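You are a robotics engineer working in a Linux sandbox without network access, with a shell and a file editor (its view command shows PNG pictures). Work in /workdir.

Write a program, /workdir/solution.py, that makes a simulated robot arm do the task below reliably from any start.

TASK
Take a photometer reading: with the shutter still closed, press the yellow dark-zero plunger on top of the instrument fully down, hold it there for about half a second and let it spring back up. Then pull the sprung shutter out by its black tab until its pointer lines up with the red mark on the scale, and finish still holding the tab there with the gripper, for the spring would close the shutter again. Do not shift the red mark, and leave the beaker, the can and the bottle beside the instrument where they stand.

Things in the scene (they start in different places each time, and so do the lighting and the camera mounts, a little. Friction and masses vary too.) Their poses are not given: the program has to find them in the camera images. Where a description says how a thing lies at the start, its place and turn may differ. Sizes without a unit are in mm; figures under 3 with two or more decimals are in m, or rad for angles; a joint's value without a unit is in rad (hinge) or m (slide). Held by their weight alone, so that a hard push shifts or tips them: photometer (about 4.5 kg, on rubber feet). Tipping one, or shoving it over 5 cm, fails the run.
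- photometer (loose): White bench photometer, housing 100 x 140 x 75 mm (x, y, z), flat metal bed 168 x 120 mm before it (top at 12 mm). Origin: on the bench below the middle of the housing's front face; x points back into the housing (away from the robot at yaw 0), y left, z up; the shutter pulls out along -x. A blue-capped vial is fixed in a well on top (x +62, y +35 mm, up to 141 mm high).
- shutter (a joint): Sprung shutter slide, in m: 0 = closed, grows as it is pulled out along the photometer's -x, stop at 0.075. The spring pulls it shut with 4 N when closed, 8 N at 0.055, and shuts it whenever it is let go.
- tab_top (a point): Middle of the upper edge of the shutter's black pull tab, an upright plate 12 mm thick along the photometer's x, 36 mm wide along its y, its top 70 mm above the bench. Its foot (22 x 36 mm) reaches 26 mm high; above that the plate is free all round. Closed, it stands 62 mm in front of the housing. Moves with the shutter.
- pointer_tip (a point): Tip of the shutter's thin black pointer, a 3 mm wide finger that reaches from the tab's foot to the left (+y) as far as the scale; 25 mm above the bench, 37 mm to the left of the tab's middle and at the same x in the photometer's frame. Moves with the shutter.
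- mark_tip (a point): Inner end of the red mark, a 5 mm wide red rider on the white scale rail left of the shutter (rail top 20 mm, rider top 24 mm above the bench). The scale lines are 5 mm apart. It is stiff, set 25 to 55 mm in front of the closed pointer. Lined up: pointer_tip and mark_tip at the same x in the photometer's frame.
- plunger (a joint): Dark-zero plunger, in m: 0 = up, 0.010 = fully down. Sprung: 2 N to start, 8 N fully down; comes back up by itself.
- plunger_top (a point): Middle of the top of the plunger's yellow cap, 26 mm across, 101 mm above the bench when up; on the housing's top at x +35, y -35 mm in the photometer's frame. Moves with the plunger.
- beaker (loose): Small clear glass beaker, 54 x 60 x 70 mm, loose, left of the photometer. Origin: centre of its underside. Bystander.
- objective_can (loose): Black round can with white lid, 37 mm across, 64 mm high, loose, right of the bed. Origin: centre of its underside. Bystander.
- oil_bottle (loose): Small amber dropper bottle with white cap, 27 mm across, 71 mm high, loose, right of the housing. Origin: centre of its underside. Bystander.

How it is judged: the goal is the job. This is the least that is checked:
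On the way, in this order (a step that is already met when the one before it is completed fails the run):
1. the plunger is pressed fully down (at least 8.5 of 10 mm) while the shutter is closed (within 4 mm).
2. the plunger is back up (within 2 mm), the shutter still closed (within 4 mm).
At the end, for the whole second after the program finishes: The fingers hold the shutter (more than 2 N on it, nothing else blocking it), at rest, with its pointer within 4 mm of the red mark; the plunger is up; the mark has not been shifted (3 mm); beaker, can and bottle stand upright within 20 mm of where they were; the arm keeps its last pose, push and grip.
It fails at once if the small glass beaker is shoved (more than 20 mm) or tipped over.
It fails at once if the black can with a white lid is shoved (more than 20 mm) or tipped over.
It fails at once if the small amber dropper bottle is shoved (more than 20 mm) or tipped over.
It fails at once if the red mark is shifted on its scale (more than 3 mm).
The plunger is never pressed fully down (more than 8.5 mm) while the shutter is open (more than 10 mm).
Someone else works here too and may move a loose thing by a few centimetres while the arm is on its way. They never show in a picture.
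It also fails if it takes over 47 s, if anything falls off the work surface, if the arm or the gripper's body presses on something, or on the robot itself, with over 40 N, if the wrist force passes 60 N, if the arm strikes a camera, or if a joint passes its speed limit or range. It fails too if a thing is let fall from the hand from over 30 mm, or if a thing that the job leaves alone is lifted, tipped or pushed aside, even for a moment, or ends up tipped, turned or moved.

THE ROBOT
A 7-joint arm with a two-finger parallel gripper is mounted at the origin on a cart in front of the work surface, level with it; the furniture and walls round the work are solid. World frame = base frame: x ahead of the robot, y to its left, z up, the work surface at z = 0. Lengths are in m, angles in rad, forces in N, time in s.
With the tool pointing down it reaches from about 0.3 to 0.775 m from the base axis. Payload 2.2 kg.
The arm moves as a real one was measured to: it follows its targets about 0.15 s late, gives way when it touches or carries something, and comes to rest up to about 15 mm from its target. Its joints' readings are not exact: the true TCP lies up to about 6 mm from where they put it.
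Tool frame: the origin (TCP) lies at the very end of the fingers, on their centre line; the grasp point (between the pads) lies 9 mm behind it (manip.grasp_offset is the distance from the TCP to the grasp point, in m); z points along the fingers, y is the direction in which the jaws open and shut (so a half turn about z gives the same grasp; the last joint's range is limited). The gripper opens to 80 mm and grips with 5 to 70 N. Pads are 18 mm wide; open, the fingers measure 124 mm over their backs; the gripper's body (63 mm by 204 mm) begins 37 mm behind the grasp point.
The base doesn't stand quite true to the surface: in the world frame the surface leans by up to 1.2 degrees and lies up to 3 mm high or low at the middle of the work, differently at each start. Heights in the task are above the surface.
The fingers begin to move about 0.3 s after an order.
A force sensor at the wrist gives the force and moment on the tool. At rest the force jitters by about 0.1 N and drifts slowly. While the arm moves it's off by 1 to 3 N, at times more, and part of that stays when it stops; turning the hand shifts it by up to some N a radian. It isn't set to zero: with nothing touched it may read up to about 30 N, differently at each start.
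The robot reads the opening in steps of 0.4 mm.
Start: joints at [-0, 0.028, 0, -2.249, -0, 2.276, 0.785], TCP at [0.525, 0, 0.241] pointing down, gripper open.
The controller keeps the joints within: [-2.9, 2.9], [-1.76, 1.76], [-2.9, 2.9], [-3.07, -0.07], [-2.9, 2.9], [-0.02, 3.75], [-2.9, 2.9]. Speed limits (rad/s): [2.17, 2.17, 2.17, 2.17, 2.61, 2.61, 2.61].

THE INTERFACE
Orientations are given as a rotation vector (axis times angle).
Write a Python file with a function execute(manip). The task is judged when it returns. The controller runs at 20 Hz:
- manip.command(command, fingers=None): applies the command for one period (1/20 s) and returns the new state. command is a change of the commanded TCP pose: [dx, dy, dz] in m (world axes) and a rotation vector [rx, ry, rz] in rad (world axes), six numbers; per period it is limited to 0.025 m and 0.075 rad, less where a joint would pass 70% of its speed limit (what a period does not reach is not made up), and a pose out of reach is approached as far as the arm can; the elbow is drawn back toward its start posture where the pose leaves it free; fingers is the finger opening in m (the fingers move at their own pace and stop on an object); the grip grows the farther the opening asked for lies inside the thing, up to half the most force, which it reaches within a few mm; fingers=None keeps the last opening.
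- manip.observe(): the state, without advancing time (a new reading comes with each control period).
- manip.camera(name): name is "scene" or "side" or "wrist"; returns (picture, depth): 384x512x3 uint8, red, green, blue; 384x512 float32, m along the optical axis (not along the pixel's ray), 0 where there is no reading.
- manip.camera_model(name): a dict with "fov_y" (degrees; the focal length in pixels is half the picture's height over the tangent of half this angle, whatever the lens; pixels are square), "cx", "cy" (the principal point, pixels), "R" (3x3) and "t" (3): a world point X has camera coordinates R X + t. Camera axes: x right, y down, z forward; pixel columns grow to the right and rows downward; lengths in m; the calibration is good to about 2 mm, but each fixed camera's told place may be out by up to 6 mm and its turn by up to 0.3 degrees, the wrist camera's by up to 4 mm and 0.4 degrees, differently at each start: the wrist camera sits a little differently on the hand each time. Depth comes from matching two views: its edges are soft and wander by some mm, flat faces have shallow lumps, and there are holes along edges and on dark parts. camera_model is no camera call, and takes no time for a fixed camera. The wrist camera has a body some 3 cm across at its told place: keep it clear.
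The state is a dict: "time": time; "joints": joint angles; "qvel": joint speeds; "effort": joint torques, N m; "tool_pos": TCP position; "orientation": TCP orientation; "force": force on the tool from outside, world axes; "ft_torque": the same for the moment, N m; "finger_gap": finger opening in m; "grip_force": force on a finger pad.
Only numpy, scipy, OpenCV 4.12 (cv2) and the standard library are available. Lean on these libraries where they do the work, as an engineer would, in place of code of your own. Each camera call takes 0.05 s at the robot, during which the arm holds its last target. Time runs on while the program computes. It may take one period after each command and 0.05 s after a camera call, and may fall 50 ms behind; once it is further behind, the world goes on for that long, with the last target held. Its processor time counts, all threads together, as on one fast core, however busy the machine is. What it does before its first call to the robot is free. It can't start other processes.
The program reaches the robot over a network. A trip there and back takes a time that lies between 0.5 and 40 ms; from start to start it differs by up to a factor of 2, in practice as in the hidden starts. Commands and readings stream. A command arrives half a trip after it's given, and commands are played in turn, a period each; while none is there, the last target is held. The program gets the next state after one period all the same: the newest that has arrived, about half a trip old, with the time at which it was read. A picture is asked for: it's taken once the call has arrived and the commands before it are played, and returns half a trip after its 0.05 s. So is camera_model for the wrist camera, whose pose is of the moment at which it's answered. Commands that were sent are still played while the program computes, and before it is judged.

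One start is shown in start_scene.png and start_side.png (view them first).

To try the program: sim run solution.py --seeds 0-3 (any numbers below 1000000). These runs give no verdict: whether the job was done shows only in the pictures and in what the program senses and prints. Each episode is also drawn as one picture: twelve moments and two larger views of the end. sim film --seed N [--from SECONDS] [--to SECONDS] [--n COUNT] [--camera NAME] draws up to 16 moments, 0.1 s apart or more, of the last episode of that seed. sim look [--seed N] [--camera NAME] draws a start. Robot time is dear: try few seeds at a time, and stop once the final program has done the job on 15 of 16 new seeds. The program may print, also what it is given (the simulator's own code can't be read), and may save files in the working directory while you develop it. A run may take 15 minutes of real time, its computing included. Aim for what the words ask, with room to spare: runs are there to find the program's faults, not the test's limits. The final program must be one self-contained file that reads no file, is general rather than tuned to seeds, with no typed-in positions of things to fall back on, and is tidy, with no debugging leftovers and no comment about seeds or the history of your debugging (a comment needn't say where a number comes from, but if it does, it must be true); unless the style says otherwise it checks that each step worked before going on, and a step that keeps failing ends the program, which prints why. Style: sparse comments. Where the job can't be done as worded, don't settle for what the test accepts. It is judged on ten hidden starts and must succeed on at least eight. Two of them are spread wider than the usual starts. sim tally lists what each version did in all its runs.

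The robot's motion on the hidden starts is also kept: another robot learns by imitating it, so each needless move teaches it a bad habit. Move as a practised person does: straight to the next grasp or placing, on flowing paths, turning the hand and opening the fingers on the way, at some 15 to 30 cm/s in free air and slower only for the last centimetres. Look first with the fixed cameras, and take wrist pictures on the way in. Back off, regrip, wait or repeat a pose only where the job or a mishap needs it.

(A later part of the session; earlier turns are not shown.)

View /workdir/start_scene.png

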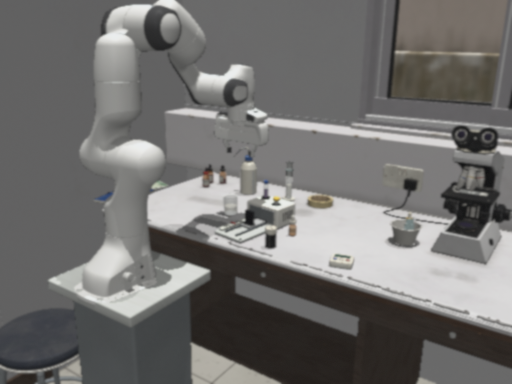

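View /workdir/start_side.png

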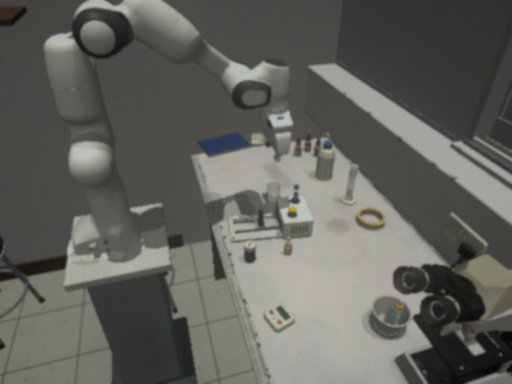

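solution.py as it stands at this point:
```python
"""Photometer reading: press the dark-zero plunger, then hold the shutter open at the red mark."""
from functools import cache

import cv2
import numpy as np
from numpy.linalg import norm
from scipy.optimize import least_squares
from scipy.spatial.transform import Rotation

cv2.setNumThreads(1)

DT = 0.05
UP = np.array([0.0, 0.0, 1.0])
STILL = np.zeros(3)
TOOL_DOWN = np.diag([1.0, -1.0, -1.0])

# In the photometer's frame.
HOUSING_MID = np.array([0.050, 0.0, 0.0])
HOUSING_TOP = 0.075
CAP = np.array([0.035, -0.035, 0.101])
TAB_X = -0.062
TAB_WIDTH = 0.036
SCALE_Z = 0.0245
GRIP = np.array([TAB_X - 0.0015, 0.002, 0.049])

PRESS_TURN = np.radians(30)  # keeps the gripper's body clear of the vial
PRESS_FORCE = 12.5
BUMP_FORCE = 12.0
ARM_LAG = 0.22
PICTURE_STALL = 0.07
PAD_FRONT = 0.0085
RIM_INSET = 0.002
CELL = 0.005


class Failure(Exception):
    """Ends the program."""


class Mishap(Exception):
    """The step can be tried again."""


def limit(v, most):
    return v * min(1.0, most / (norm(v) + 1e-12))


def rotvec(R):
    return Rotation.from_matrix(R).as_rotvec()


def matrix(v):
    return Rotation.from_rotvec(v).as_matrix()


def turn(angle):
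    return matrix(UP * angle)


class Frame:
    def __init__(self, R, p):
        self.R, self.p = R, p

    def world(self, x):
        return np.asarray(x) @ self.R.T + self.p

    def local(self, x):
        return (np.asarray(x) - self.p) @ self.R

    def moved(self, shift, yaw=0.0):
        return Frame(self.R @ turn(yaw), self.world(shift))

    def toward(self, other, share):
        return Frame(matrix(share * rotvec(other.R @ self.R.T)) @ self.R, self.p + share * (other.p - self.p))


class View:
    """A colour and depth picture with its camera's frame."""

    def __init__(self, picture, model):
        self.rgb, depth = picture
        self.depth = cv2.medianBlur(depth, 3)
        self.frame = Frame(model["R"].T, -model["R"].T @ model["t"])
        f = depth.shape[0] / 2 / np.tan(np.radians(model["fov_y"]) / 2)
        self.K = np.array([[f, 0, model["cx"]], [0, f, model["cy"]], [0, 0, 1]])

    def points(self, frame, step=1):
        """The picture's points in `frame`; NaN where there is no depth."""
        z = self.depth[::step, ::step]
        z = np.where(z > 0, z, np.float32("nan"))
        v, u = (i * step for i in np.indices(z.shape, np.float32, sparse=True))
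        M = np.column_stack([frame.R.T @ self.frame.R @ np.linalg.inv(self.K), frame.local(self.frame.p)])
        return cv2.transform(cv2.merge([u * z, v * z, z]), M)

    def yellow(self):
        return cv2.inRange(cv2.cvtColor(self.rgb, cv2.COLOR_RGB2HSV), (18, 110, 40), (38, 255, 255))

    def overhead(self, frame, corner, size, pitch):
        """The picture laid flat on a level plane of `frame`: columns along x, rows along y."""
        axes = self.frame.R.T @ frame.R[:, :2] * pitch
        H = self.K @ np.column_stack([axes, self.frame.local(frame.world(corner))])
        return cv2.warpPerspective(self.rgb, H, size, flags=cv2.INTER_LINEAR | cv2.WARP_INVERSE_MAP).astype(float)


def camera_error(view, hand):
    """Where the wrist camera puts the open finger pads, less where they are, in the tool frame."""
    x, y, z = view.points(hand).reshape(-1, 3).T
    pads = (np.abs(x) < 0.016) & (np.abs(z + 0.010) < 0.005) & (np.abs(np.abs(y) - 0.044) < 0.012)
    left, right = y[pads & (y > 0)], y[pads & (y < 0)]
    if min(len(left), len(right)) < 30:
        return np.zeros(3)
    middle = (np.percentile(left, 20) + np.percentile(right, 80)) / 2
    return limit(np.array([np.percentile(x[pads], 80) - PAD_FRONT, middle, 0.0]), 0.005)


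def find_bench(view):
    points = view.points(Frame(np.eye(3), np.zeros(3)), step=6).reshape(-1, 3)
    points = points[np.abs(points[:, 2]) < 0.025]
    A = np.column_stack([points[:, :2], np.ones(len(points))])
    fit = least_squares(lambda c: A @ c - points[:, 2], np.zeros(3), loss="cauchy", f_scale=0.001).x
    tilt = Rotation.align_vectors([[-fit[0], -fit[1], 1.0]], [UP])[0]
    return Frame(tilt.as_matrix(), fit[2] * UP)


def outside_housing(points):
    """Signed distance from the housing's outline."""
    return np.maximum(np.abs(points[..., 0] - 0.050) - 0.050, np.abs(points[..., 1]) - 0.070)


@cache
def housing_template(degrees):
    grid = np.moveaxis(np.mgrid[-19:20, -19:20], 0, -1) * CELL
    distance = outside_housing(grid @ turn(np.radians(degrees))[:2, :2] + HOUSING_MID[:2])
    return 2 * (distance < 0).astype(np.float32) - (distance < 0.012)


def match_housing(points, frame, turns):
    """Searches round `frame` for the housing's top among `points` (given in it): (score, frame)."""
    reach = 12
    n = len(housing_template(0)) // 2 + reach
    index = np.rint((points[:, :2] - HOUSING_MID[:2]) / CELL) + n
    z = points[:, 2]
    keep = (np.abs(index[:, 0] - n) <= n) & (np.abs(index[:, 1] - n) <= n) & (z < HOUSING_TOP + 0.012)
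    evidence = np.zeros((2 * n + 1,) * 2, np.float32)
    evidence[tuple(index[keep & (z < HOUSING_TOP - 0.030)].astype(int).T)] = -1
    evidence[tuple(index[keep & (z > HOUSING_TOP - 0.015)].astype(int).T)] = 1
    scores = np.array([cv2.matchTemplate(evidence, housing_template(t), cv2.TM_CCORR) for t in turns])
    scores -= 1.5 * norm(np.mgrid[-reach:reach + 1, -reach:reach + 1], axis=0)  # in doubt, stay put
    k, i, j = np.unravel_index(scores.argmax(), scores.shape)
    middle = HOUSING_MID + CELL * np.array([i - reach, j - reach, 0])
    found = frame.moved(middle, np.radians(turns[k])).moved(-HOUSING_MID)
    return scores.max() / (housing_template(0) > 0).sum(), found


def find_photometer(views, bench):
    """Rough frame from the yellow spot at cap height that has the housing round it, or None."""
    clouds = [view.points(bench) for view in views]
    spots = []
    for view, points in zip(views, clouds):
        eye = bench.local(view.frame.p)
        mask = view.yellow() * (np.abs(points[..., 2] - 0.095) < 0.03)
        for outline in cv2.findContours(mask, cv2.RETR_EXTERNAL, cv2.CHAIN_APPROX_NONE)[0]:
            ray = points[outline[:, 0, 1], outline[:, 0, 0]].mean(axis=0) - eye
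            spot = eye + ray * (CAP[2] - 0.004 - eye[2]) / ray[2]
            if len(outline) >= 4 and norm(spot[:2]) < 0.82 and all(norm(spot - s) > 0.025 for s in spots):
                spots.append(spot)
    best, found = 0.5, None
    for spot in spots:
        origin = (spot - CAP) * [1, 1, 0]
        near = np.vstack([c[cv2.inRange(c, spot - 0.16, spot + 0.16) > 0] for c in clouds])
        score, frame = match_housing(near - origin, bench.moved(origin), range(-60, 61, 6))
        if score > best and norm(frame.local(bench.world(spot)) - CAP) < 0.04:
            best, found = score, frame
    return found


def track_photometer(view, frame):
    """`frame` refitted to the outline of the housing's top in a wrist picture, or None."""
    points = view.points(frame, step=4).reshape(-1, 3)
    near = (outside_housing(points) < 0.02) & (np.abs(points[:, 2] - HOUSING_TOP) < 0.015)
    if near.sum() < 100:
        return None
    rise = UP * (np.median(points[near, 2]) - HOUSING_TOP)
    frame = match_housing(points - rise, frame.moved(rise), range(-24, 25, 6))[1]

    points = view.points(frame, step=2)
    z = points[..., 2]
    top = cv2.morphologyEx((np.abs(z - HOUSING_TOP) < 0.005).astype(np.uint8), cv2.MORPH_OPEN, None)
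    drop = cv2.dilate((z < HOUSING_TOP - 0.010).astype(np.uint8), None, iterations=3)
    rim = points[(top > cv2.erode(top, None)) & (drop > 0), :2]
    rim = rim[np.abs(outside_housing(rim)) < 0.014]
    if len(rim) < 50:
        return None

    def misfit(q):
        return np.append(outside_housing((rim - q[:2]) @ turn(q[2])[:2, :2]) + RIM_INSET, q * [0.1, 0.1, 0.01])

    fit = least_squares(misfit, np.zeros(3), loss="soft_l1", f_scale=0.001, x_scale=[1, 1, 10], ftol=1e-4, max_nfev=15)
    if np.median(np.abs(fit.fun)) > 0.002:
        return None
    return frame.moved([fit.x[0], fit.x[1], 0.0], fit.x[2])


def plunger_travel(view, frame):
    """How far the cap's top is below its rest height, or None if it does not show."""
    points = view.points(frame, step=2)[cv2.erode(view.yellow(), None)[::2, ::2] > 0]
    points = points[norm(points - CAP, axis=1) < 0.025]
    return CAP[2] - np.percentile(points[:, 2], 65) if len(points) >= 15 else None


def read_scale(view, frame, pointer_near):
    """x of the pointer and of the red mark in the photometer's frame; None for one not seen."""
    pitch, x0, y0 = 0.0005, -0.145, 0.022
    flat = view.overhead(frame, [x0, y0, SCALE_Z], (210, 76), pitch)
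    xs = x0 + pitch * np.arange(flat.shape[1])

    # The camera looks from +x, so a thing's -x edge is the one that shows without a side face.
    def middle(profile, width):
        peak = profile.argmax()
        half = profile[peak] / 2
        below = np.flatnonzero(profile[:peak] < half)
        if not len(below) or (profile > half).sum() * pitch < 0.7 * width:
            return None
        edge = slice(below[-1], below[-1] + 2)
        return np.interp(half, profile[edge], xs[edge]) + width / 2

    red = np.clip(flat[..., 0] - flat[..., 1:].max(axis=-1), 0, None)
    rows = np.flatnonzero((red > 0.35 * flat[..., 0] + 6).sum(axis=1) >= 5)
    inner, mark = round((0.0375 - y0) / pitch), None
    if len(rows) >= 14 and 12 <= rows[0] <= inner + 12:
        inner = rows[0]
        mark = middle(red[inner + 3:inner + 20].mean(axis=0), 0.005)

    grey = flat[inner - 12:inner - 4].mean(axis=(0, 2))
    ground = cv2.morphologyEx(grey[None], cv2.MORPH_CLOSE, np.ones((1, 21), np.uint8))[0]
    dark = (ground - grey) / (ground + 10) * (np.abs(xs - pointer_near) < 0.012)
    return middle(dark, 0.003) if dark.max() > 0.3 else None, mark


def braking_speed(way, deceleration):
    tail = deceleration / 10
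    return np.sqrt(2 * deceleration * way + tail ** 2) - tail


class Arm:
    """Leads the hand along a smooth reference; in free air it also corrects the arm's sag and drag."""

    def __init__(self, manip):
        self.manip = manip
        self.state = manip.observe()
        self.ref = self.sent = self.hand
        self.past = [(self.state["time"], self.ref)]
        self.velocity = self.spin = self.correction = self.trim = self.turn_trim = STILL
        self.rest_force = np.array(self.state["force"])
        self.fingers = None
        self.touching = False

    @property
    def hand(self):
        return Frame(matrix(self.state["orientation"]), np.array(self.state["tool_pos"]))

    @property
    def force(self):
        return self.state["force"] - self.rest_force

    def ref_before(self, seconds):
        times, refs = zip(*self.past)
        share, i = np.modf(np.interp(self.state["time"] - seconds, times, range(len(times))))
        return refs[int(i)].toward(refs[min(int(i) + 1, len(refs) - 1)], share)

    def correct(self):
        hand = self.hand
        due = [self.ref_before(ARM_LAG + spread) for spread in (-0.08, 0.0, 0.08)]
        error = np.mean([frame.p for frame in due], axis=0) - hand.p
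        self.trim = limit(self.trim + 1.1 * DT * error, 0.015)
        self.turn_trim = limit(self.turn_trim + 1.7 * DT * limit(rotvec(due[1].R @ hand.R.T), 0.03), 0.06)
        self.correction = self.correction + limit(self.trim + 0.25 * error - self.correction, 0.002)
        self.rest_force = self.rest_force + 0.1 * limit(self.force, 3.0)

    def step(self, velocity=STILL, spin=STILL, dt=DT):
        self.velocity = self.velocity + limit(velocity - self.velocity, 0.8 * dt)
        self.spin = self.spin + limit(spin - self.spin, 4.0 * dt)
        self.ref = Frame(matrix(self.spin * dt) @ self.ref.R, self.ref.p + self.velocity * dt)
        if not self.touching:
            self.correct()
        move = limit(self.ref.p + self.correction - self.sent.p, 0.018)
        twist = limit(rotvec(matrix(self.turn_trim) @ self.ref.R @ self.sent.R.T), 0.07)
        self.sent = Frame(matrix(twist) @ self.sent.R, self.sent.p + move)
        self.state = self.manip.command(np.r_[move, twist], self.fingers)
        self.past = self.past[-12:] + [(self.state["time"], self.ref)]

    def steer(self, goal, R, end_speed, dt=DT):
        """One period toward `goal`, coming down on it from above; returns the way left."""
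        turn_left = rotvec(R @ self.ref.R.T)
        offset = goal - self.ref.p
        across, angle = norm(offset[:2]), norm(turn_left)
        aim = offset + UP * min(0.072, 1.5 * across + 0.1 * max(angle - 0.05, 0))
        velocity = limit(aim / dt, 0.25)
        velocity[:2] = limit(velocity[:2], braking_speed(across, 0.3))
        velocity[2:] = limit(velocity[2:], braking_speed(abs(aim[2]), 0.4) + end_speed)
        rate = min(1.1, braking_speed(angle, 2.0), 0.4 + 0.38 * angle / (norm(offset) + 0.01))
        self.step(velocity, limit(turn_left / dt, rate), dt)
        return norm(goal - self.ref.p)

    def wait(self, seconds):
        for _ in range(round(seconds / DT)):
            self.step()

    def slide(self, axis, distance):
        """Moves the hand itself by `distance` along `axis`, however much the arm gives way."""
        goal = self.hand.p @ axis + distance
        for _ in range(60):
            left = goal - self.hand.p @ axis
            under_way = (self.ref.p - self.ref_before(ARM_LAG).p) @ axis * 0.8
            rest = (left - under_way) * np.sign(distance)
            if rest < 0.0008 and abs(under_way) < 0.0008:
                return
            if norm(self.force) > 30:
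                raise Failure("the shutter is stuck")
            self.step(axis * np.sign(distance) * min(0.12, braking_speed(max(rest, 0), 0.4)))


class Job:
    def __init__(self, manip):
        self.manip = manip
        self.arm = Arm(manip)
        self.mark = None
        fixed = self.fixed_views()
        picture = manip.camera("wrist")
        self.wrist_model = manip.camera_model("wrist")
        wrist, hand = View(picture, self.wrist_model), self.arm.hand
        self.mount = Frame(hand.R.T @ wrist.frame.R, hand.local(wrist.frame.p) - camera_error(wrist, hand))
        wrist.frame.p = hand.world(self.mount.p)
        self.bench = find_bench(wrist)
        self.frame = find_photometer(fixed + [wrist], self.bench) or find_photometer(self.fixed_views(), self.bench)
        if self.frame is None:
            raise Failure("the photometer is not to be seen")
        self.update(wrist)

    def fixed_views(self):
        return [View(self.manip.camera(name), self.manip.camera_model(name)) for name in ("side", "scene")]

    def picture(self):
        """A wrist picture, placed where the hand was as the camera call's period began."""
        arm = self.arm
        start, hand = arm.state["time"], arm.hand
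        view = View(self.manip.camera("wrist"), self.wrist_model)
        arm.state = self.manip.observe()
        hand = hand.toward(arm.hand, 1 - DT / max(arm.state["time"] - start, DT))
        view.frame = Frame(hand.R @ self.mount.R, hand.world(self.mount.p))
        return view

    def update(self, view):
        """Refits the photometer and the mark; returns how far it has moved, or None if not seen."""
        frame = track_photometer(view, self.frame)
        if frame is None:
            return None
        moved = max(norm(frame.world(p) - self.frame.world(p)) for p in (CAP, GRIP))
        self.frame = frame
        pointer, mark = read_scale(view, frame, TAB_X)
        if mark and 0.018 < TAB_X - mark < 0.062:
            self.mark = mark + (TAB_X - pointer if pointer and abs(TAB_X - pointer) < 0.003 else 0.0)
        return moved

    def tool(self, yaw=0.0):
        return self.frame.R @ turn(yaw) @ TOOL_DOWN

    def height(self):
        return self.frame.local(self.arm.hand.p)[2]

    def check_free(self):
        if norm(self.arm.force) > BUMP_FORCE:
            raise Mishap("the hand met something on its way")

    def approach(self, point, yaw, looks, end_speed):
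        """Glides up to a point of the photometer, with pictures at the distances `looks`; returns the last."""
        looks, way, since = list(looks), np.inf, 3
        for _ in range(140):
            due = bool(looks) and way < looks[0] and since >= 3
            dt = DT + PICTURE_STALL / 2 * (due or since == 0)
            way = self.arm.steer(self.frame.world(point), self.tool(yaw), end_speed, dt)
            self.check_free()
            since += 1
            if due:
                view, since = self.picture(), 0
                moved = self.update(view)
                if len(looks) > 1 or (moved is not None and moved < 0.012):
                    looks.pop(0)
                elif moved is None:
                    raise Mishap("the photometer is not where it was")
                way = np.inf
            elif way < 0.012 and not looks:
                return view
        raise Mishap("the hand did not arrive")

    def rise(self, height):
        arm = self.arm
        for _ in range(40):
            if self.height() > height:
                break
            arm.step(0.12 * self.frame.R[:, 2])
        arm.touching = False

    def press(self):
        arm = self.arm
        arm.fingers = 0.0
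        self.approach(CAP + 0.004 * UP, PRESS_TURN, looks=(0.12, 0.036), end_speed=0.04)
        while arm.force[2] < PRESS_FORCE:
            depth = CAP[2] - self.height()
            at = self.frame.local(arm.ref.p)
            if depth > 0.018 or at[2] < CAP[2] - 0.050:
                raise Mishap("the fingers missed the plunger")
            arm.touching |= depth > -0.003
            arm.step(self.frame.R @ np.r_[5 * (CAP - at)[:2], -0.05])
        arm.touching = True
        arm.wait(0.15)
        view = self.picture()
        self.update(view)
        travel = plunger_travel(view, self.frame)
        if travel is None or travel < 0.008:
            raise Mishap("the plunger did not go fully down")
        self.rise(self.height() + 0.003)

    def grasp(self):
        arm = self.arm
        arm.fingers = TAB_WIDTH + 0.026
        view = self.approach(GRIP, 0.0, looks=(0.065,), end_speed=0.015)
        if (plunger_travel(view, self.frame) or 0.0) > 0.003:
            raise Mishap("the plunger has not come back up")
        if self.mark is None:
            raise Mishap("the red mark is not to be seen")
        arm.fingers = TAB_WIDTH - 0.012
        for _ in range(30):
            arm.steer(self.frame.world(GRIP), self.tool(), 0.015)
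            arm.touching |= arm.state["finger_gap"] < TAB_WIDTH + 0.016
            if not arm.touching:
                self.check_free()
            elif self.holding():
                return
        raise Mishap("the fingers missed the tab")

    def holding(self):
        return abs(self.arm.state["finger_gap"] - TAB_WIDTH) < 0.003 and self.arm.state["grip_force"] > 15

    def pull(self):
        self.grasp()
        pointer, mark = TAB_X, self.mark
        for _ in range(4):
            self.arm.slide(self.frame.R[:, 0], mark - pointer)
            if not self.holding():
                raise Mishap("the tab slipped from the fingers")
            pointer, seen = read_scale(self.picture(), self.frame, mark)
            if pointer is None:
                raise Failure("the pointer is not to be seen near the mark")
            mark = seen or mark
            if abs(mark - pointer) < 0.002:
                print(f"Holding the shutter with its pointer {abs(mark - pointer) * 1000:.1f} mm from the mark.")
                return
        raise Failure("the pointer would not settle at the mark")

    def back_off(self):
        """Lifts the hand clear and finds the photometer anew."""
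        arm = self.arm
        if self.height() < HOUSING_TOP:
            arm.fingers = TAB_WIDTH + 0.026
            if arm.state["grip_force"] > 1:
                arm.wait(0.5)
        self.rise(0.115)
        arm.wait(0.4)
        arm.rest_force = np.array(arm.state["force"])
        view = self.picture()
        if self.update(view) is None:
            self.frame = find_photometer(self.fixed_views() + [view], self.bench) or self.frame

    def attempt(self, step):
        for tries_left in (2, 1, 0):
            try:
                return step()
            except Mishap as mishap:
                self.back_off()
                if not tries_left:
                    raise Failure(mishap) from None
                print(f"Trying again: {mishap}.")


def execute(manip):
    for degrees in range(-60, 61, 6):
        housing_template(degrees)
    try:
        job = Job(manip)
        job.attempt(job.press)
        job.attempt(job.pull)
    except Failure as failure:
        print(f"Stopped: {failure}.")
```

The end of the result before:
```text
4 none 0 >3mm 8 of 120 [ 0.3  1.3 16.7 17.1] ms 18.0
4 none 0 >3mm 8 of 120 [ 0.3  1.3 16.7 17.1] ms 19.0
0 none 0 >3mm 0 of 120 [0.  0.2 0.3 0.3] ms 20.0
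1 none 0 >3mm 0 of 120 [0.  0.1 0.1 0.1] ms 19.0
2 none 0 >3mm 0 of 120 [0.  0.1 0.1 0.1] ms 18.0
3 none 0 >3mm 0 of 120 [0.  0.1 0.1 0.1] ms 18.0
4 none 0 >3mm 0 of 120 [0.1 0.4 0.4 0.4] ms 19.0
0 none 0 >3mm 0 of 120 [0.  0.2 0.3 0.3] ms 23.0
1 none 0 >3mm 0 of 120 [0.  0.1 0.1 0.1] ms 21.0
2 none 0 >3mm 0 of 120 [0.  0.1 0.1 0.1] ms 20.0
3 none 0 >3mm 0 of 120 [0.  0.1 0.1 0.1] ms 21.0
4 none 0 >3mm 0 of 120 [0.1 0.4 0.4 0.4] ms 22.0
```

```bash
cd /workdir; sed -i "s/< 0.014\]/< 0.025]/" solution.py
mk(){ cat solution.py wrap.py > $1; cat >> $1 <<E

_u2 = Job.update
def upd(self, v):
    if len(PICS) <= $2: v.frame = Frame(v.frame.R, v.frame.p + np.array($3))
    return _u2(self, v)
Job.update = upd
E
}
mk inj1.py 2 "[0.02,0.03,0]"; mk inj2.py 3 "[-0.01,0.03,0]"; sim run inj1.py --seeds 10; sim run inj2.py --seeds 11
```

```text
seed 10: ran (8.64 s, 0.06 s of it while the program computed)
  peaks (forces smoothed over 0.04 s; joint_speed as a share of its limit): {'wrist_N': 20.64, 'joint_speed': 0.42}
  printed:
    Holding the shutter with its pointer 1.4 mm from the mark.
    end 6.26 after 1s [-102.4, -103.8] drift [0. 0. 0.] F [7.2 0.8 2.7] grip 34.95964765548706
    start [575.2  19.8   0.6] -17
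     t 0.00 [0. 0. 0.] 0.0 moved 38.3 mark -101.6 plunger -0.1 hand [0. 0. 0.]
     t 0.67 [ 1.7 -0.  -1.4] 0.4 moved 2.5 mark -101.4 plunger -0.1 hand [-33.6 -36.  225.6]
     t 1.15 [-10.3 -33.4  -0.9] 0.6 moved 35.7 mark -101.0 plunger 0.0 hand [ 33.8  -1.6 140.4]
     t 1.43 [-10.3 -33.   -1.1] 0.1 moved 1.1 mark -101.7 plunger 0.1 hand [ 44.9  -4.5 115.4]
     t 2.96 [-10.9 -32.3  -2. ] 0.2 moved 1.3 mark -100.8 plunger 10.3 hand [ 32.3 -36.6  92.6]
     t 4.24 [-12.2 -32.7  -1.7] 0.4 moved 1.4 mark -101.3 plunger 0.0 hand [-41.1  -6.9 114.4]
     grasp at [-63.6   2.   52. ] [ 1.5 -3.5  0.3]
    data/r36619.pkl
seed 10 drawn, picture: /workdir/pics/film_20_10.png
1 run
seed 11: ran (10.71 s, 0.14 s of it while the program computed)
  peaks (forces smoothed over 0.04 s; joint_speed as a share of its limit): {'wrist_N': 21.44, 'joint_speed': 0.43}
  printed:
    Trying again: the fingers missed the plunger.
    Holding the shutter with its pointer 0.1 mm from the mark.
    end 8.30 after 1s [-93.9, -93.7] drift [-0.  0.  0.] F [ 6.5 -1.6  2.9] grip 34.80471968650818
    start [548.3 -14.3  -0.2] -23
     t 0.00 [0. 0. 0.] 0.0 moved 34.1 mark -90.2 plunger 0.1 hand [0. 0. 0.]
     t 0.78 [ 0.5 -0.2 -1.2] -0.0 moved 1.3 mark -89.5 plunger 0.0 hand [-12.7 -12.2 225.1]
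     t 1.23 [-0.2  2.  -3.1] -0.1 moved 3.0 mark -89.5 plunger 0.1 hand [ 25.  -33.7 144.5]
     t 3.38 [ 20.6 -21.4  -2.9] 0.1 moved 31.5 mark -90.2 plunger 0.1 hand [ 17.3 -10.8 150. ]
     t 3.58 [ 20.6 -21.4  -2.9] 0.0 moved 0.1 mark -90.1 plunger 0.1 hand [ 16.7 -11.3 149.7]
     t 3.87 [ 20.3 -21.8  -4.2] 0.0 moved 1.5 mark -90.2 plunger 0.1 hand [ 23.8 -29.  146.9]
     t 5.01 [ 19.9 -20.9  -4.3] 0.0 moved 1.0 mark -89.7 plunger 10.5 hand [ 32.4 -35.9  91.4]
     t 6.30 [ 18.9 -20.8  -3.8] -0.1 moved 1.2 mark -90.3 plunger 0.1 hand [-42.5  -7.3 111. ]
     grasp at [ 13.5 -11.2  76.1] [-11.4  -3.4  35.8]
    data/r87532.pkl
seed 11 drawn, picture: /workdir/pics/film_21_11.png
1 run
```

```bash
cd /workdir; python3 - <<'E'
s=open('solution.py').read()
def rep(a,b):
    global s
    assert a in s,a; s=s.replace(a,b)
rep("if depth > 0.018 or at[2] < CAP[2] - 0.050:","if depth > (0.018 if arm.force[2] > 2 else 0.011) or at[2] < CAP[2] - 0.050:")
rep("""PICTURE_STALL = 0.07
PAD_FRONT = 0.0085
RIM_INSET = 0.002
""","""PICTURE_STALL = 0.07  # s without commands, made up in the steps before and after
PAD_FRONT = 0.0085
RIM_INSET = 0.002  # the housing's edges are rounded
""")
rep("corrects the arm's sag and drag","corrects the arm's standing error")
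rep("way, since = list(looks), np.inf, 3","way, since = list(looks), np.inf, 3")
open('solution.py','w').write(s)
E
sed -n '/^def braking_speed/,$p' solution.py; awk 'length>120' solution.py; sim run solution.py --seeds 100-107
```

```text
def braking_speed(way, deceleration):
    tail = deceleration / 10
    return np.sqrt(2 * deceleration * way + tail ** 2) - tail


class Arm:
    """Leads the hand along a smooth reference; in free air it also corrects the arm's standing error."""

    def __init__(self, manip):
        self.manip = manip
        self.state = manip.observe()
        self.ref = self.sent = self.hand
        self.past = [(self.state["time"], self.ref)]
        self.velocity = self.spin = self.correction = self.trim = self.turn_trim = STILL
        self.rest_force = np.array(self.state["force"])
        self.fingers = None
        self.touching = False

    @property
    def hand(self):
        return Frame(matrix(self.state["orientation"]), np.array(self.state["tool_pos"]))

    @property
    def force(self):
        return self.state["force"] - self.rest_force

    def ref_before(self, seconds):
        times, refs = zip(*self.past)
        share, i = np.modf(np.interp(self.state["time"] - seconds, times, range(len(times))))
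        return refs[int(i)].toward(refs[min(int(i) + 1, len(refs) - 1)], share)

    def correct(self):
        hand = self.hand
        due = [self.ref_before(ARM_LAG + spread) for spread in (-0.08, 0.0, 0.08)]
        error = np.mean([frame.p for frame in due], axis=0) - hand.p
        self.trim = limit(self.trim + 1.1 * DT * error, 0.015)
        self.turn_trim = limit(self.turn_trim + 1.7 * DT * limit(rotvec(due[1].R @ hand.R.T), 0.03), 0.06)
        self.correction = self.correction + limit(self.trim + 0.25 * error - self.correction, 0.002)
        self.rest_force = self.rest_force + 0.1 * limit(self.force, 3.0)

    def step(self, velocity=STILL, spin=STILL, dt=DT):
        self.velocity = self.velocity + limit(velocity - self.velocity, 0.8 * dt)
        self.spin = self.spin + limit(spin - self.spin, 4.0 * dt)
        self.ref = Frame(matrix(self.spin * dt) @ self.ref.R, self.ref.p + self.velocity * dt)
        if not self.touching:
            self.correct()
        move = limit(self.ref.p + self.correction - self.sent.p, 0.018)
        twist = limit(rotvec(matrix(self.turn_trim) @ self.ref.R @ self.sent.R.T), 0.07)
        self.sent = Frame(matrix(twist) @ self.sent.R, self.sent.p + move)
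        self.state = self.manip.command(np.r_[move, twist], self.fingers)
        self.past = self.past[-12:] + [(self.state["time"], self.ref)]

    def steer(self, goal, R, end_speed, dt=DT):
        """One period toward `goal`, coming down on it from above; returns the way left."""
        turn_left = rotvec(R @ self.ref.R.T)
        offset = goal - self.ref.p
        across, angle = norm(offset[:2]), norm(turn_left)
        aim = offset + UP * min(0.072, 1.5 * across + 0.1 * max(angle - 0.05, 0))
        velocity = limit(aim / dt, 0.25)
        velocity[:2] = limit(velocity[:2], braking_speed(across, 0.3))
        velocity[2:] = limit(velocity[2:], braking_speed(abs(aim[2]), 0.4) + end_speed)
        rate = min(1.1, braking_speed(angle, 2.0), 0.4 + 0.38 * angle / (norm(offset) + 0.01))
        self.step(velocity, limit(turn_left / dt, rate), dt)
        return norm(goal - self.ref.p)

    def wait(self, seconds):
        for _ in range(round(seconds / DT)):
            self.step()

    def slide(self, axis, distance):
        """Moves the hand itself by `distance` along `axis`, however much the arm gives way."""
        goal = self.hand.p @ axis + distance
        for _ in range(60):
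            left = goal - self.hand.p @ axis
            under_way = (self.ref.p - self.ref_before(ARM_LAG).p) @ axis * 0.8
            rest = (left - under_way) * np.sign(distance)
            if rest < 0.0008 and abs(under_way) < 0.0008:
                return
            if norm(self.force) > 30:
                raise Failure("the shutter is stuck")
            self.step(axis * np.sign(distance) * min(0.12, braking_speed(max(rest, 0), 0.4)))


class Job:
    def __init__(self, manip):
        self.manip = manip
        self.arm = Arm(manip)
        self.mark = None
        fixed = self.fixed_views()
        picture = manip.camera("wrist")
        self.wrist_model = manip.camera_model("wrist")
        wrist, hand = View(picture, self.wrist_model), self.arm.hand
        self.mount = Frame(hand.R.T @ wrist.frame.R, hand.local(wrist.frame.p) - camera_error(wrist, hand))
        wrist.frame.p = hand.world(self.mount.p)
        self.bench = find_bench(wrist)
        self.frame = find_photometer(fixed + [wrist], self.bench) or find_photometer(self.fixed_views(), self.bench)
        if self.frame is None:
            raise Failure("the photometer is not to be seen")
        self.update(wrist)

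    def fixed_views(self):
        return [View(self.manip.camera(name), self.manip.camera_model(name)) for name in ("side", "scene")]

    def picture(self):
        """A wrist picture, placed where the hand was as the camera call's period began."""
        arm = self.arm
        start, hand = arm.state["time"], arm.hand
        view = View(self.manip.camera("wrist"), self.wrist_model)
        arm.state = self.manip.observe()
        hand = hand.toward(arm.hand, 1 - DT / max(arm.state["time"] - start, DT))
        view.frame = Frame(hand.R @ self.mount.R, hand.world(self.mount.p))
        return view

    def update(self, view):
        """Refits the photometer and the mark; returns how far it has moved, or None if not seen."""
        frame = track_photometer(view, self.frame)
        if frame is None:
            return None
        moved = max(norm(frame.world(p) - self.frame.world(p)) for p in (CAP, GRIP))
        self.frame = frame
        pointer, mark = read_scale(view, frame, TAB_X)
        if mark and 0.018 < TAB_X - mark < 0.062:
            self.mark = mark + (TAB_X - pointer if pointer and abs(TAB_X - pointer) < 0.003 else 0.0)
        return moved

    def tool(self, yaw=0.0):
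        return self.frame.R @ turn(yaw) @ TOOL_DOWN

    def height(self):
        return self.frame.local(self.arm.hand.p)[2]

    def check_free(self):
        if norm(self.arm.force) > BUMP_FORCE:
            raise Mishap("the hand met something on its way")

    def approach(self, point, yaw, looks, end_speed):
        """Glides up to a point of the photometer, with pictures at the distances `looks`; returns the last."""
        looks, way, since = list(looks), np.inf, 3
        for _ in range(140):
            due = bool(looks) and way < looks[0] and since >= 3
            dt = DT + PICTURE_STALL / 2 * (due or since == 0)
            way = self.arm.steer(self.frame.world(point), self.tool(yaw), end_speed, dt)
            self.check_free()
            since += 1
            if due:
                view, since = self.picture(), 0
                moved = self.update(view)
                if len(looks) > 1 or (moved is not None and moved < 0.012):
                    looks.pop(0)
                elif moved is None:
                    raise Mishap("the photometer is not where it was")
                way = np.inf
            elif way < 0.012 and not looks:
                return view
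        raise Mishap("the hand did not arrive")

    def rise(self, height):
        arm = self.arm
        for _ in range(40):
            if self.height() > height:
                break
            arm.step(0.12 * self.frame.R[:, 2])
        arm.touching = False

    def press(self):
        arm = self.arm
        arm.fingers = 0.0
        self.approach(CAP + 0.004 * UP, PRESS_TURN, looks=(0.12, 0.036), end_speed=0.04)
        while arm.force[2] < PRESS_FORCE:
            depth = CAP[2] - self.height()
            at = self.frame.local(arm.ref.p)
            if depth > (0.018 if arm.force[2] > 2 else 0.011) or at[2] < CAP[2] - 0.050:
                raise Mishap("the fingers missed the plunger")
            arm.touching |= depth > -0.003
            arm.step(self.frame.R @ np.r_[5 * (CAP - at)[:2], -0.05])
        arm.touching = True
        arm.wait(0.15)
        view = self.picture()
        self.update(view)
        travel = plunger_travel(view, self.frame)
        if travel is None or travel < 0.008:
            raise Mishap("the plunger did not go fully down")
        self.rise(self.height() + 0.003)

    def grasp(self):
        arm = self.arm
        arm.fingers = TAB_WIDTH + 0.026
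        view = self.approach(GRIP, 0.0, looks=(0.065,), end_speed=0.015)
        if (plunger_travel(view, self.frame) or 0.0) > 0.003:
            raise Mishap("the plunger has not come back up")
        if self.mark is None:
            raise Mishap("the red mark is not to be seen")
        arm.fingers = TAB_WIDTH - 0.012
        for _ in range(30):
            arm.steer(self.frame.world(GRIP), self.tool(), 0.015)
            arm.touching |= arm.state["finger_gap"] < TAB_WIDTH + 0.016
            if not arm.touching:
                self.check_free()
            elif self.holding():
                return
        raise Mishap("the fingers missed the tab")

    def holding(self):
        return abs(self.arm.state["finger_gap"] - TAB_WIDTH) < 0.003 and self.arm.state["grip_force"] > 15

    def pull(self):
        self.grasp()
        pointer, mark = TAB_X, self.mark
        for _ in range(4):
            self.arm.slide(self.frame.R[:, 0], mark - pointer)
            if not self.holding():
                raise Mishap("the tab slipped from the fingers")
            pointer, seen = read_scale(self.picture(), self.frame, mark)
            if pointer is None:
                raise Failure("the pointer is not to be seen near the mark")
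            mark = seen or mark
            if abs(mark - pointer) < 0.002:
                print(f"Holding the shutter with its pointer {abs(mark - pointer) * 1000:.1f} mm from the mark.")
                return
        raise Failure("the pointer would not settle at the mark")

    def back_off(self):
        """Lifts the hand clear and finds the photometer anew."""
        arm = self.arm
        if self.height() < HOUSING_TOP:
            arm.fingers = TAB_WIDTH + 0.026
            if arm.state["grip_force"] > 1:
                arm.wait(0.5)
        self.rise(0.115)
        arm.wait(0.4)
        arm.rest_force = np.array(arm.state["force"])
        view = self.picture()
        if self.update(view) is None:
            self.frame = find_photometer(self.fixed_views() + [view], self.bench) or self.frame

    def attempt(self, step):
        for tries_left in (2, 1, 0):
            try:
                return step()
            except Mishap as mishap:
                self.back_off()
                if not tries_left:
                    raise Failure(mishap) from None
                print(f"Trying again: {mishap}.")


def execute(manip):
    for degrees in range(-60, 61, 6):
        housing_template(degrees)
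    try:
        job = Job(manip)
        job.attempt(job.press)
        job.attempt(job.pull)
    except Failure as failure:
        print(f"Stopped: {failure}.")
seed 100: ran (7.46 s, 0.12 s of it while the program computed)
  peaks (forces smoothed over 0.04 s; joint_speed as a share of its limit): {'wrist_N': 19.84, 'joint_speed': 0.41}
  printed:
    Holding the shutter with its pointer 0.5 mm from the mark.
seed 101: ran (7.4 s, 0.12 s of it while the program computed)
  peaks (forces smoothed over 0.04 s; joint_speed as a share of its limit): {'wrist_N': 19.73, 'joint_speed': 0.47}
  printed:
    Holding the shutter with its pointer 0.5 mm from the mark.
seed 102: ran (7.48 s, 0.1 s of it while the program computed)
  peaks (forces smoothed over 0.04 s; joint_speed as a share of its limit): {'wrist_N': 19.66, 'joint_speed': 0.37}
  printed:
    Holding the shutter with its pointer 0.3 mm from the mark.
seed 103: ran (7.8 s, 0.09 s of it while the program computed)
  peaks (forces smoothed over 0.04 s; joint_speed as a share of its limit): {'wrist_N': 19.65, 'joint_speed': 0.56}
  printed:
    Holding the shutter with its pointer 0.6 mm from the mark.
seed 104: ran (7.21 s, 0.12 s of it while the program computed)
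  peaks (forces smoothed over 0.04 s; joint_speed as a share of its limit): {'wrist_N': 19.78, 'joint_speed': 0.41}
  printed:
    Holding the shutter with its pointer 0.2 mm from the mark.
seed 105: ran (7.2 s, 0.12 s of it while the program computed)
  peaks (forces smoothed over 0.04 s; joint_speed as a share of its limit): {'wrist_N': 21.89, 'joint_speed': 0.4}
  printed:
    Holding the shutter with its pointer 0.4 mm from the mark.
seed 106: ran (7.75 s, 0.07 s of it while the program computed)
  peaks (forces smoothed over 0.04 s; joint_speed as a share of its limit): {'wrist_N': 23.15, 'joint_speed': 0.51}
  printed:
    Holding the shutter with its pointer 0.1 mm from the mark.
seed 107: ran (7.06 s, 0.07 s of it while the program computed)
  peaks (forces smoothed over 0.04 s; joint_speed as a share of its limit): {'wrist_N': 22.97, 'joint_speed': 0.37}
  printed:
    Holding the shutter with its pointer 0.0 mm from the mark.
seed 100 drawn, picture: /workdir/pics/film_29_100.png
seed 101 drawn, picture: /workdir/pics/film_29_101.png
seed 102 drawn, picture: /workdir/pics/film_29_102.png
seed 103 drawn, picture: /workdir/pics/film_29_103.png
seed 104 drawn, picture: /workdir/pics/film_29_104.png
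seed 105 drawn, picture: /workdir/pics/film_29_105.png
seed 106 drawn, picture: /workdir/pics/film_29_106.png
seed 107 drawn, picture: /workdir/pics/film_29_107.png
8 run
```

```bash
cd /workdir; sim run solution.py --seeds 108-115 | grep -v drawn; python3 - <<'E'
import cv2,glob,numpy as np
for nm,S in(('a',range(100,108)),('b',range(108,116))):
    o=[]
    for s in S:
        im=cv2.imread(sorted(glob.glob(f'pics/film_*_{s}.png'))[-1])[675:]
        t=np.hstack([im[150:450,130:480],cv2.resize(im[140:340,790:1050],(390,300),interpolation=cv2.INTER_CUBIC)]);cv2.putText(t,str(s),(5,22),0,.7,(0,255,255),2);o.append(t)
    cv2.imwrite(f'pics/{nm}.png',np.vstack([np.hstack(o[i:i+2]) for i in range(0,8,2)]))
E
sim film --seed 106 --from 1.5 --to 6.5 --n 16 --camera side
```

View /workdir/pics/a.png

View /workdir/pics/b.png

```text
seed 108: ran (7.07 s, 0.14 s of it while the program computed)
  peaks (forces smoothed over 0.04 s; joint_speed as a share of its limit): {'wrist_N': 22.18, 'joint_speed': 0.43}
  printed:
    Holding the shutter with its pointer 0.1 mm from the mark.
seed 109: ran (7.19 s, 0.11 s of it while the program computed)
  peaks (forces smoothed over 0.04 s; joint_speed as a share of its limit): {'wrist_N': 19.81, 'joint_speed': 0.4}
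  printed:
    Holding the shutter with its pointer 0.5 mm from the mark.
seed 110: ran (7.27 s, 0.09 s of it while the program computed)
  peaks (forces smoothed over 0.04 s; joint_speed as a share of its limit): {'wrist_N': 20.5, 'joint_speed': 0.38}
  printed:
    Holding the shutter with its pointer 0.5 mm from the mark.
seed 111: ran (7.05 s, 0.09 s of it while the program computed)
  peaks (forces smoothed over 0.04 s; joint_speed as a share of its limit): {'wrist_N': 20.92, 'joint_speed': 0.44}
  printed:
    Holding the shutter with its pointer 1.0 mm from the mark.
seed 112: ran (7.16 s, 0.12 s of it while the program computed)
  peaks (forces smoothed over 0.04 s; joint_speed as a share of its limit): {'wrist_N': 20.58, 'joint_speed': 0.43}
  printed:
    Holding the shutter with its pointer 0.1 mm from the mark.
seed 113: ran (7.72 s, 0.13 s of it while the program computed)
  peaks (forces smoothed over 0.04 s; joint_speed as a share of its limit): {'wrist_N': 19.3, 'joint_speed': 0.51}
  printed:
    Holding the shutter with its pointer 0.3 mm from the mark.
seed 114: ran (7.24 s, 0.11 s of it while the program computed)
  peaks (forces smoothed over 0.04 s; joint_speed as a share of its limit): {'wrist_N': 19.6, 'joint_speed': 0.48}
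  printed:
    Holding the shutter with its pointer 0.1 mm from the mark.
seed 115: ran (6.92 s, 0.1 s of it while the program computed)
  peaks (forces smoothed over 0.04 s; joint_speed as a share of its limit): {'wrist_N': 20.26, 'joint_speed': 0.44}
  printed:
    Holding the shutter with its pointer 0.6 mm from the mark.
8 run
picture: /workdir/pics/part_0_106.png
```

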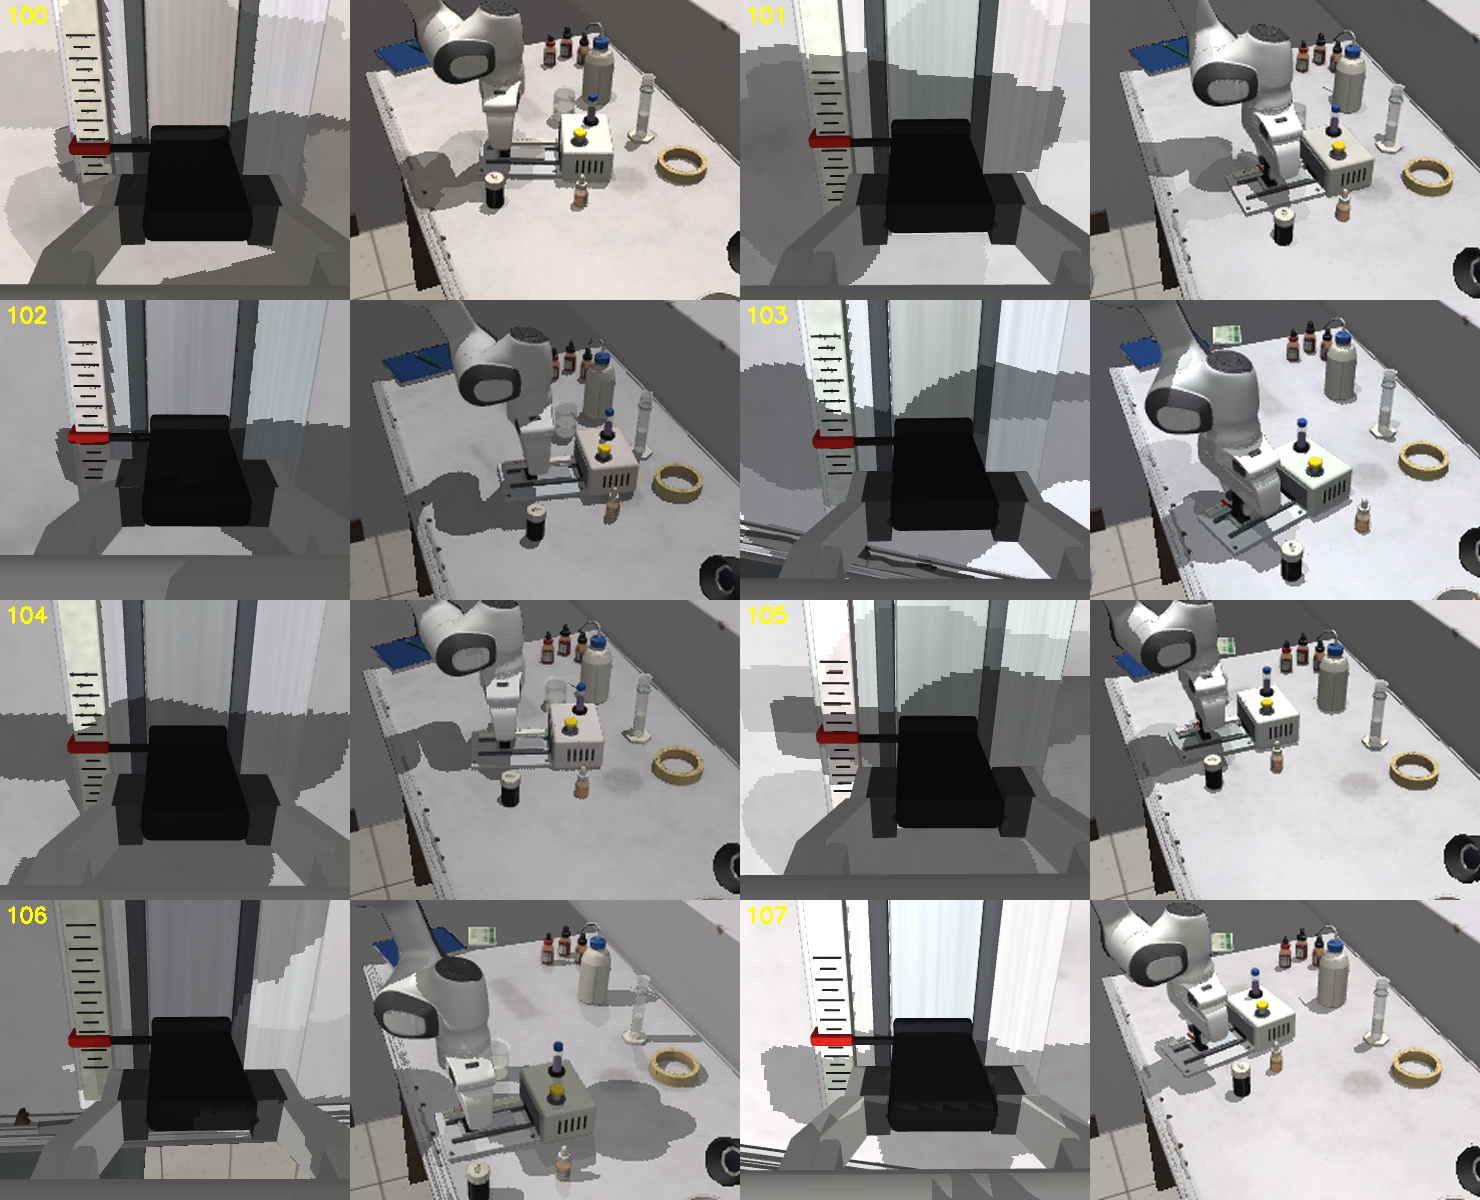

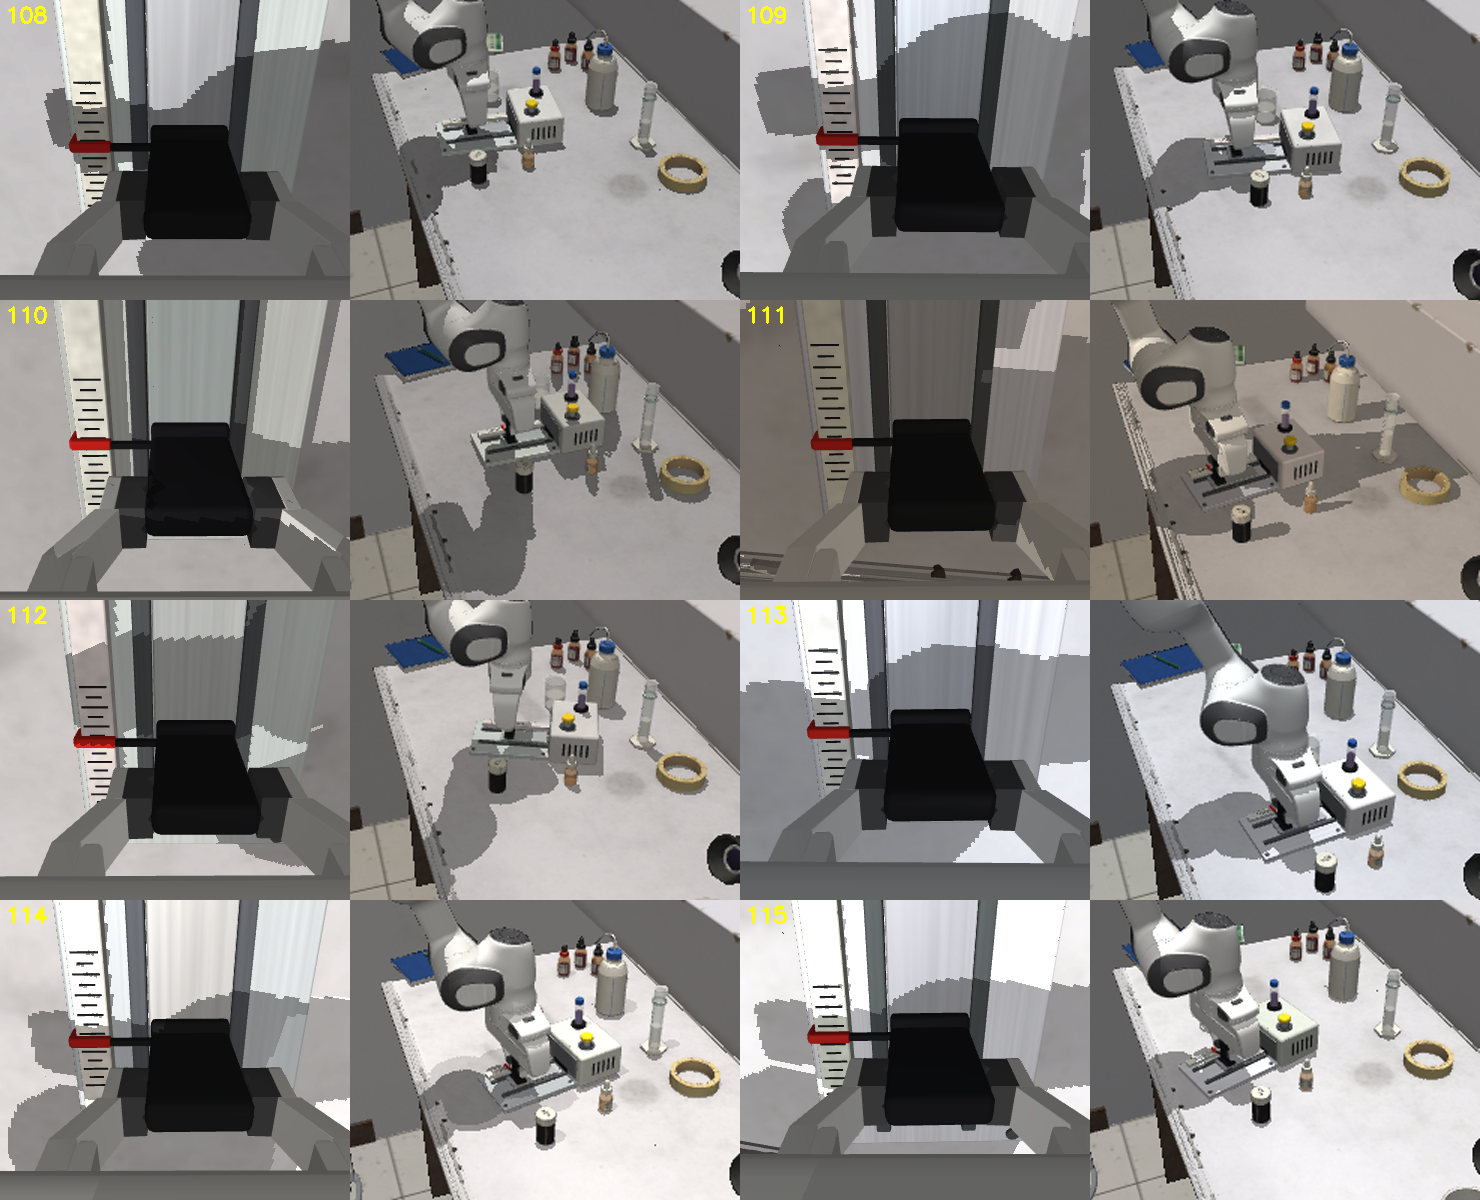

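```bash
cd /workdir; sim film --seed 110 --from 1.4 --to 4.7 --n 12 --camera side; sim tally | tail -8; mkdir -p dev; mv an.py arm.py basin.py exp.py fake.py grab.py idn.py inj?.py keep.py model*.py motion.py param.py percep.py t1.py tm.py try.py tune*.py v*.py wrap.py *.npy data dev/; ls . pics | head -30
```

View /workdir/pics/part_0_106.png

```text
picture: /workdir/pics/part_1_110.png
version 1, grab.py: 8 runs, on seeds 0-7; peak wrist force 0 N, highest fall 0 mm, largest shift of a thing to be left alone 0 mm
version 2, exp.py: 2 runs, on seeds 1-2; peak wrist force 19 N, highest fall 0 mm, largest shift of a thing to be left alone 0 mm
version 3, exp.py: 3 runs, on seeds 1-3; peak wrist force 22 N, highest fall 0 mm, largest shift of a thing to be left alone 0 mm
version 4, exp.py: 6 runs, on seeds 4-9; peak wrist force 22 N, highest fall 0 mm, largest shift of a thing to be left alone 0 mm
version 5, inj1.py: 1 runs, on seeds 10; peak wrist force 21 N, highest fall 0 mm, largest shift of a thing to be left alone 0 mm
version 6, inj2.py: 1 runs, on seeds 11; peak wrist force 21 N, highest fall 0 mm, largest shift of a thing to be left alone 0 mm
version 7, solution.py as it stands: 16 runs, on seeds 100-115; peak wrist force 23 N, highest fall 0 mm, largest shift of a thing to be left alone 0 mm
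.:
dev
pics
solution.py
start_scene.png
start_side.png

pics:
a.png
b.png
film_10_1.png
film_10_2.png
film_13_1.png
film_13_2.png
film_13_3.png
film_19_4.png
film_19_5.png
film_19_6.png
film_19_7.png
film_19_8.png
film_19_9.png
film_20_10.png
film_21_11.png
film_29_100.png
film_29_101.png
film_29_102.png
film_29_103.png
film_29_104.png
film_29_105.png
film_29_106.png
```

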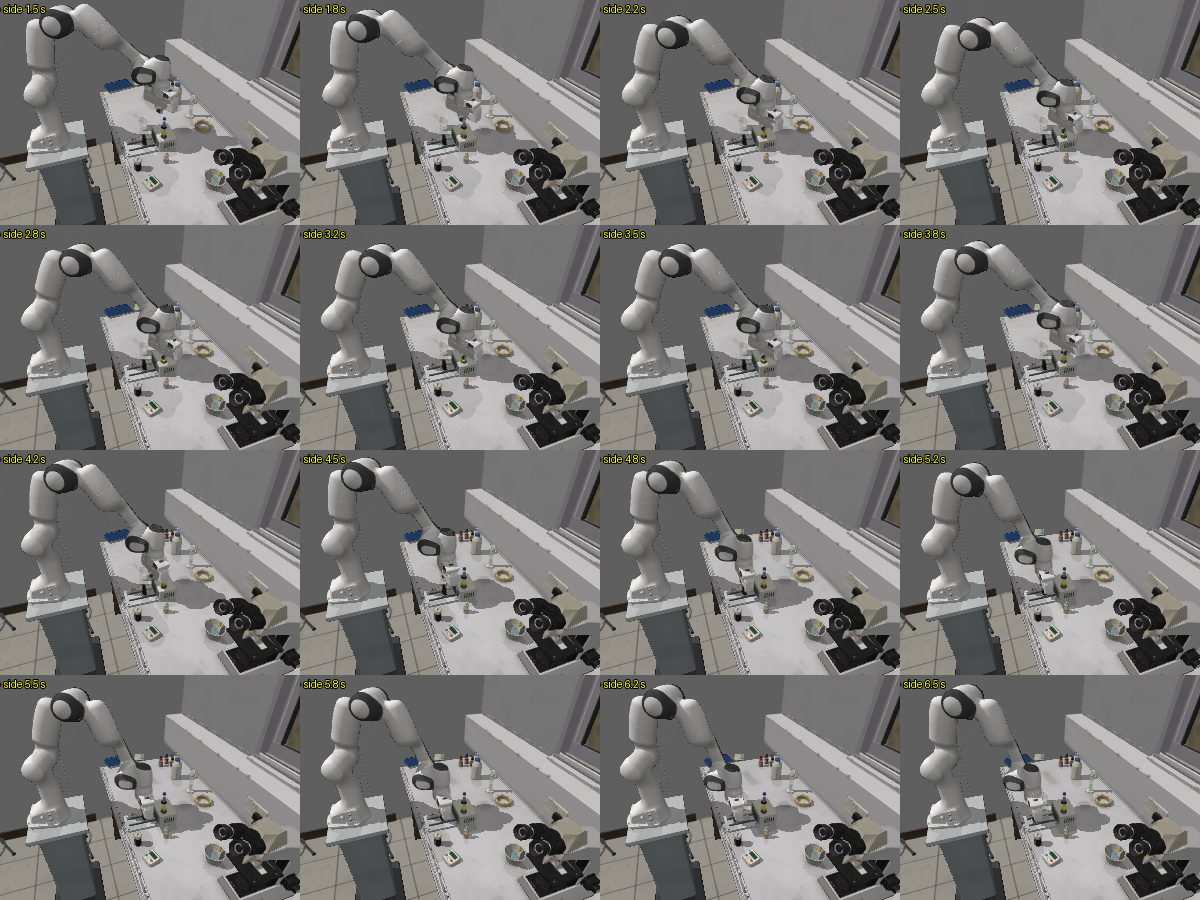

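View /workdir/pics/part_1_110.png

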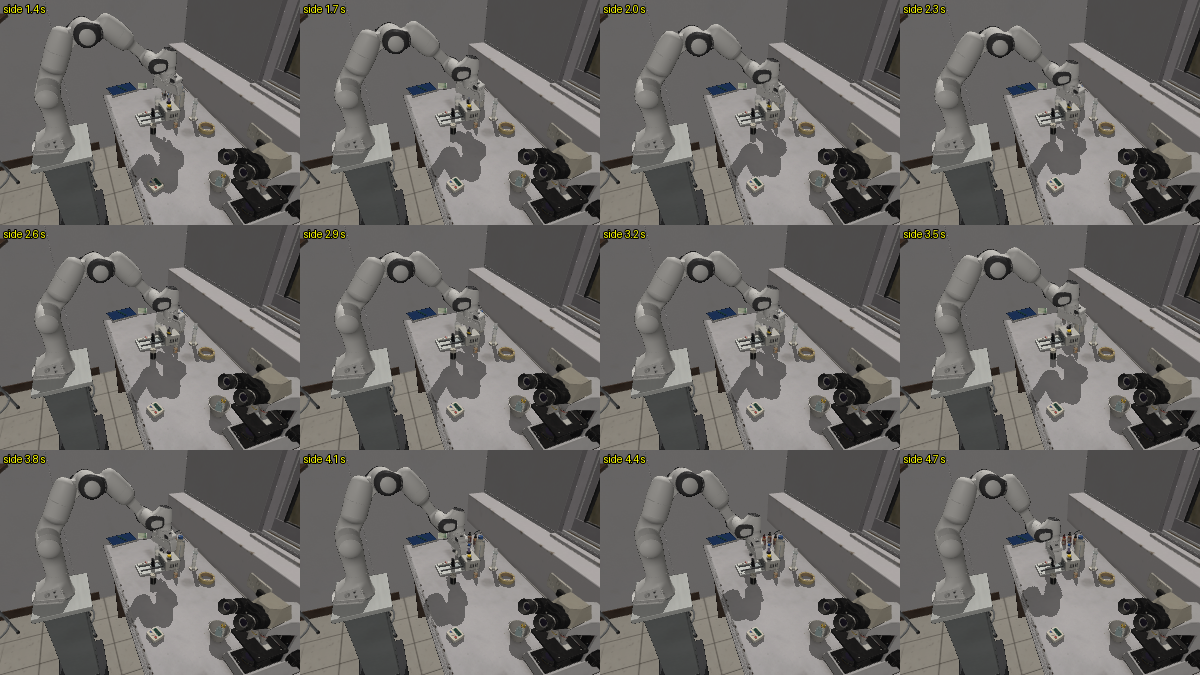

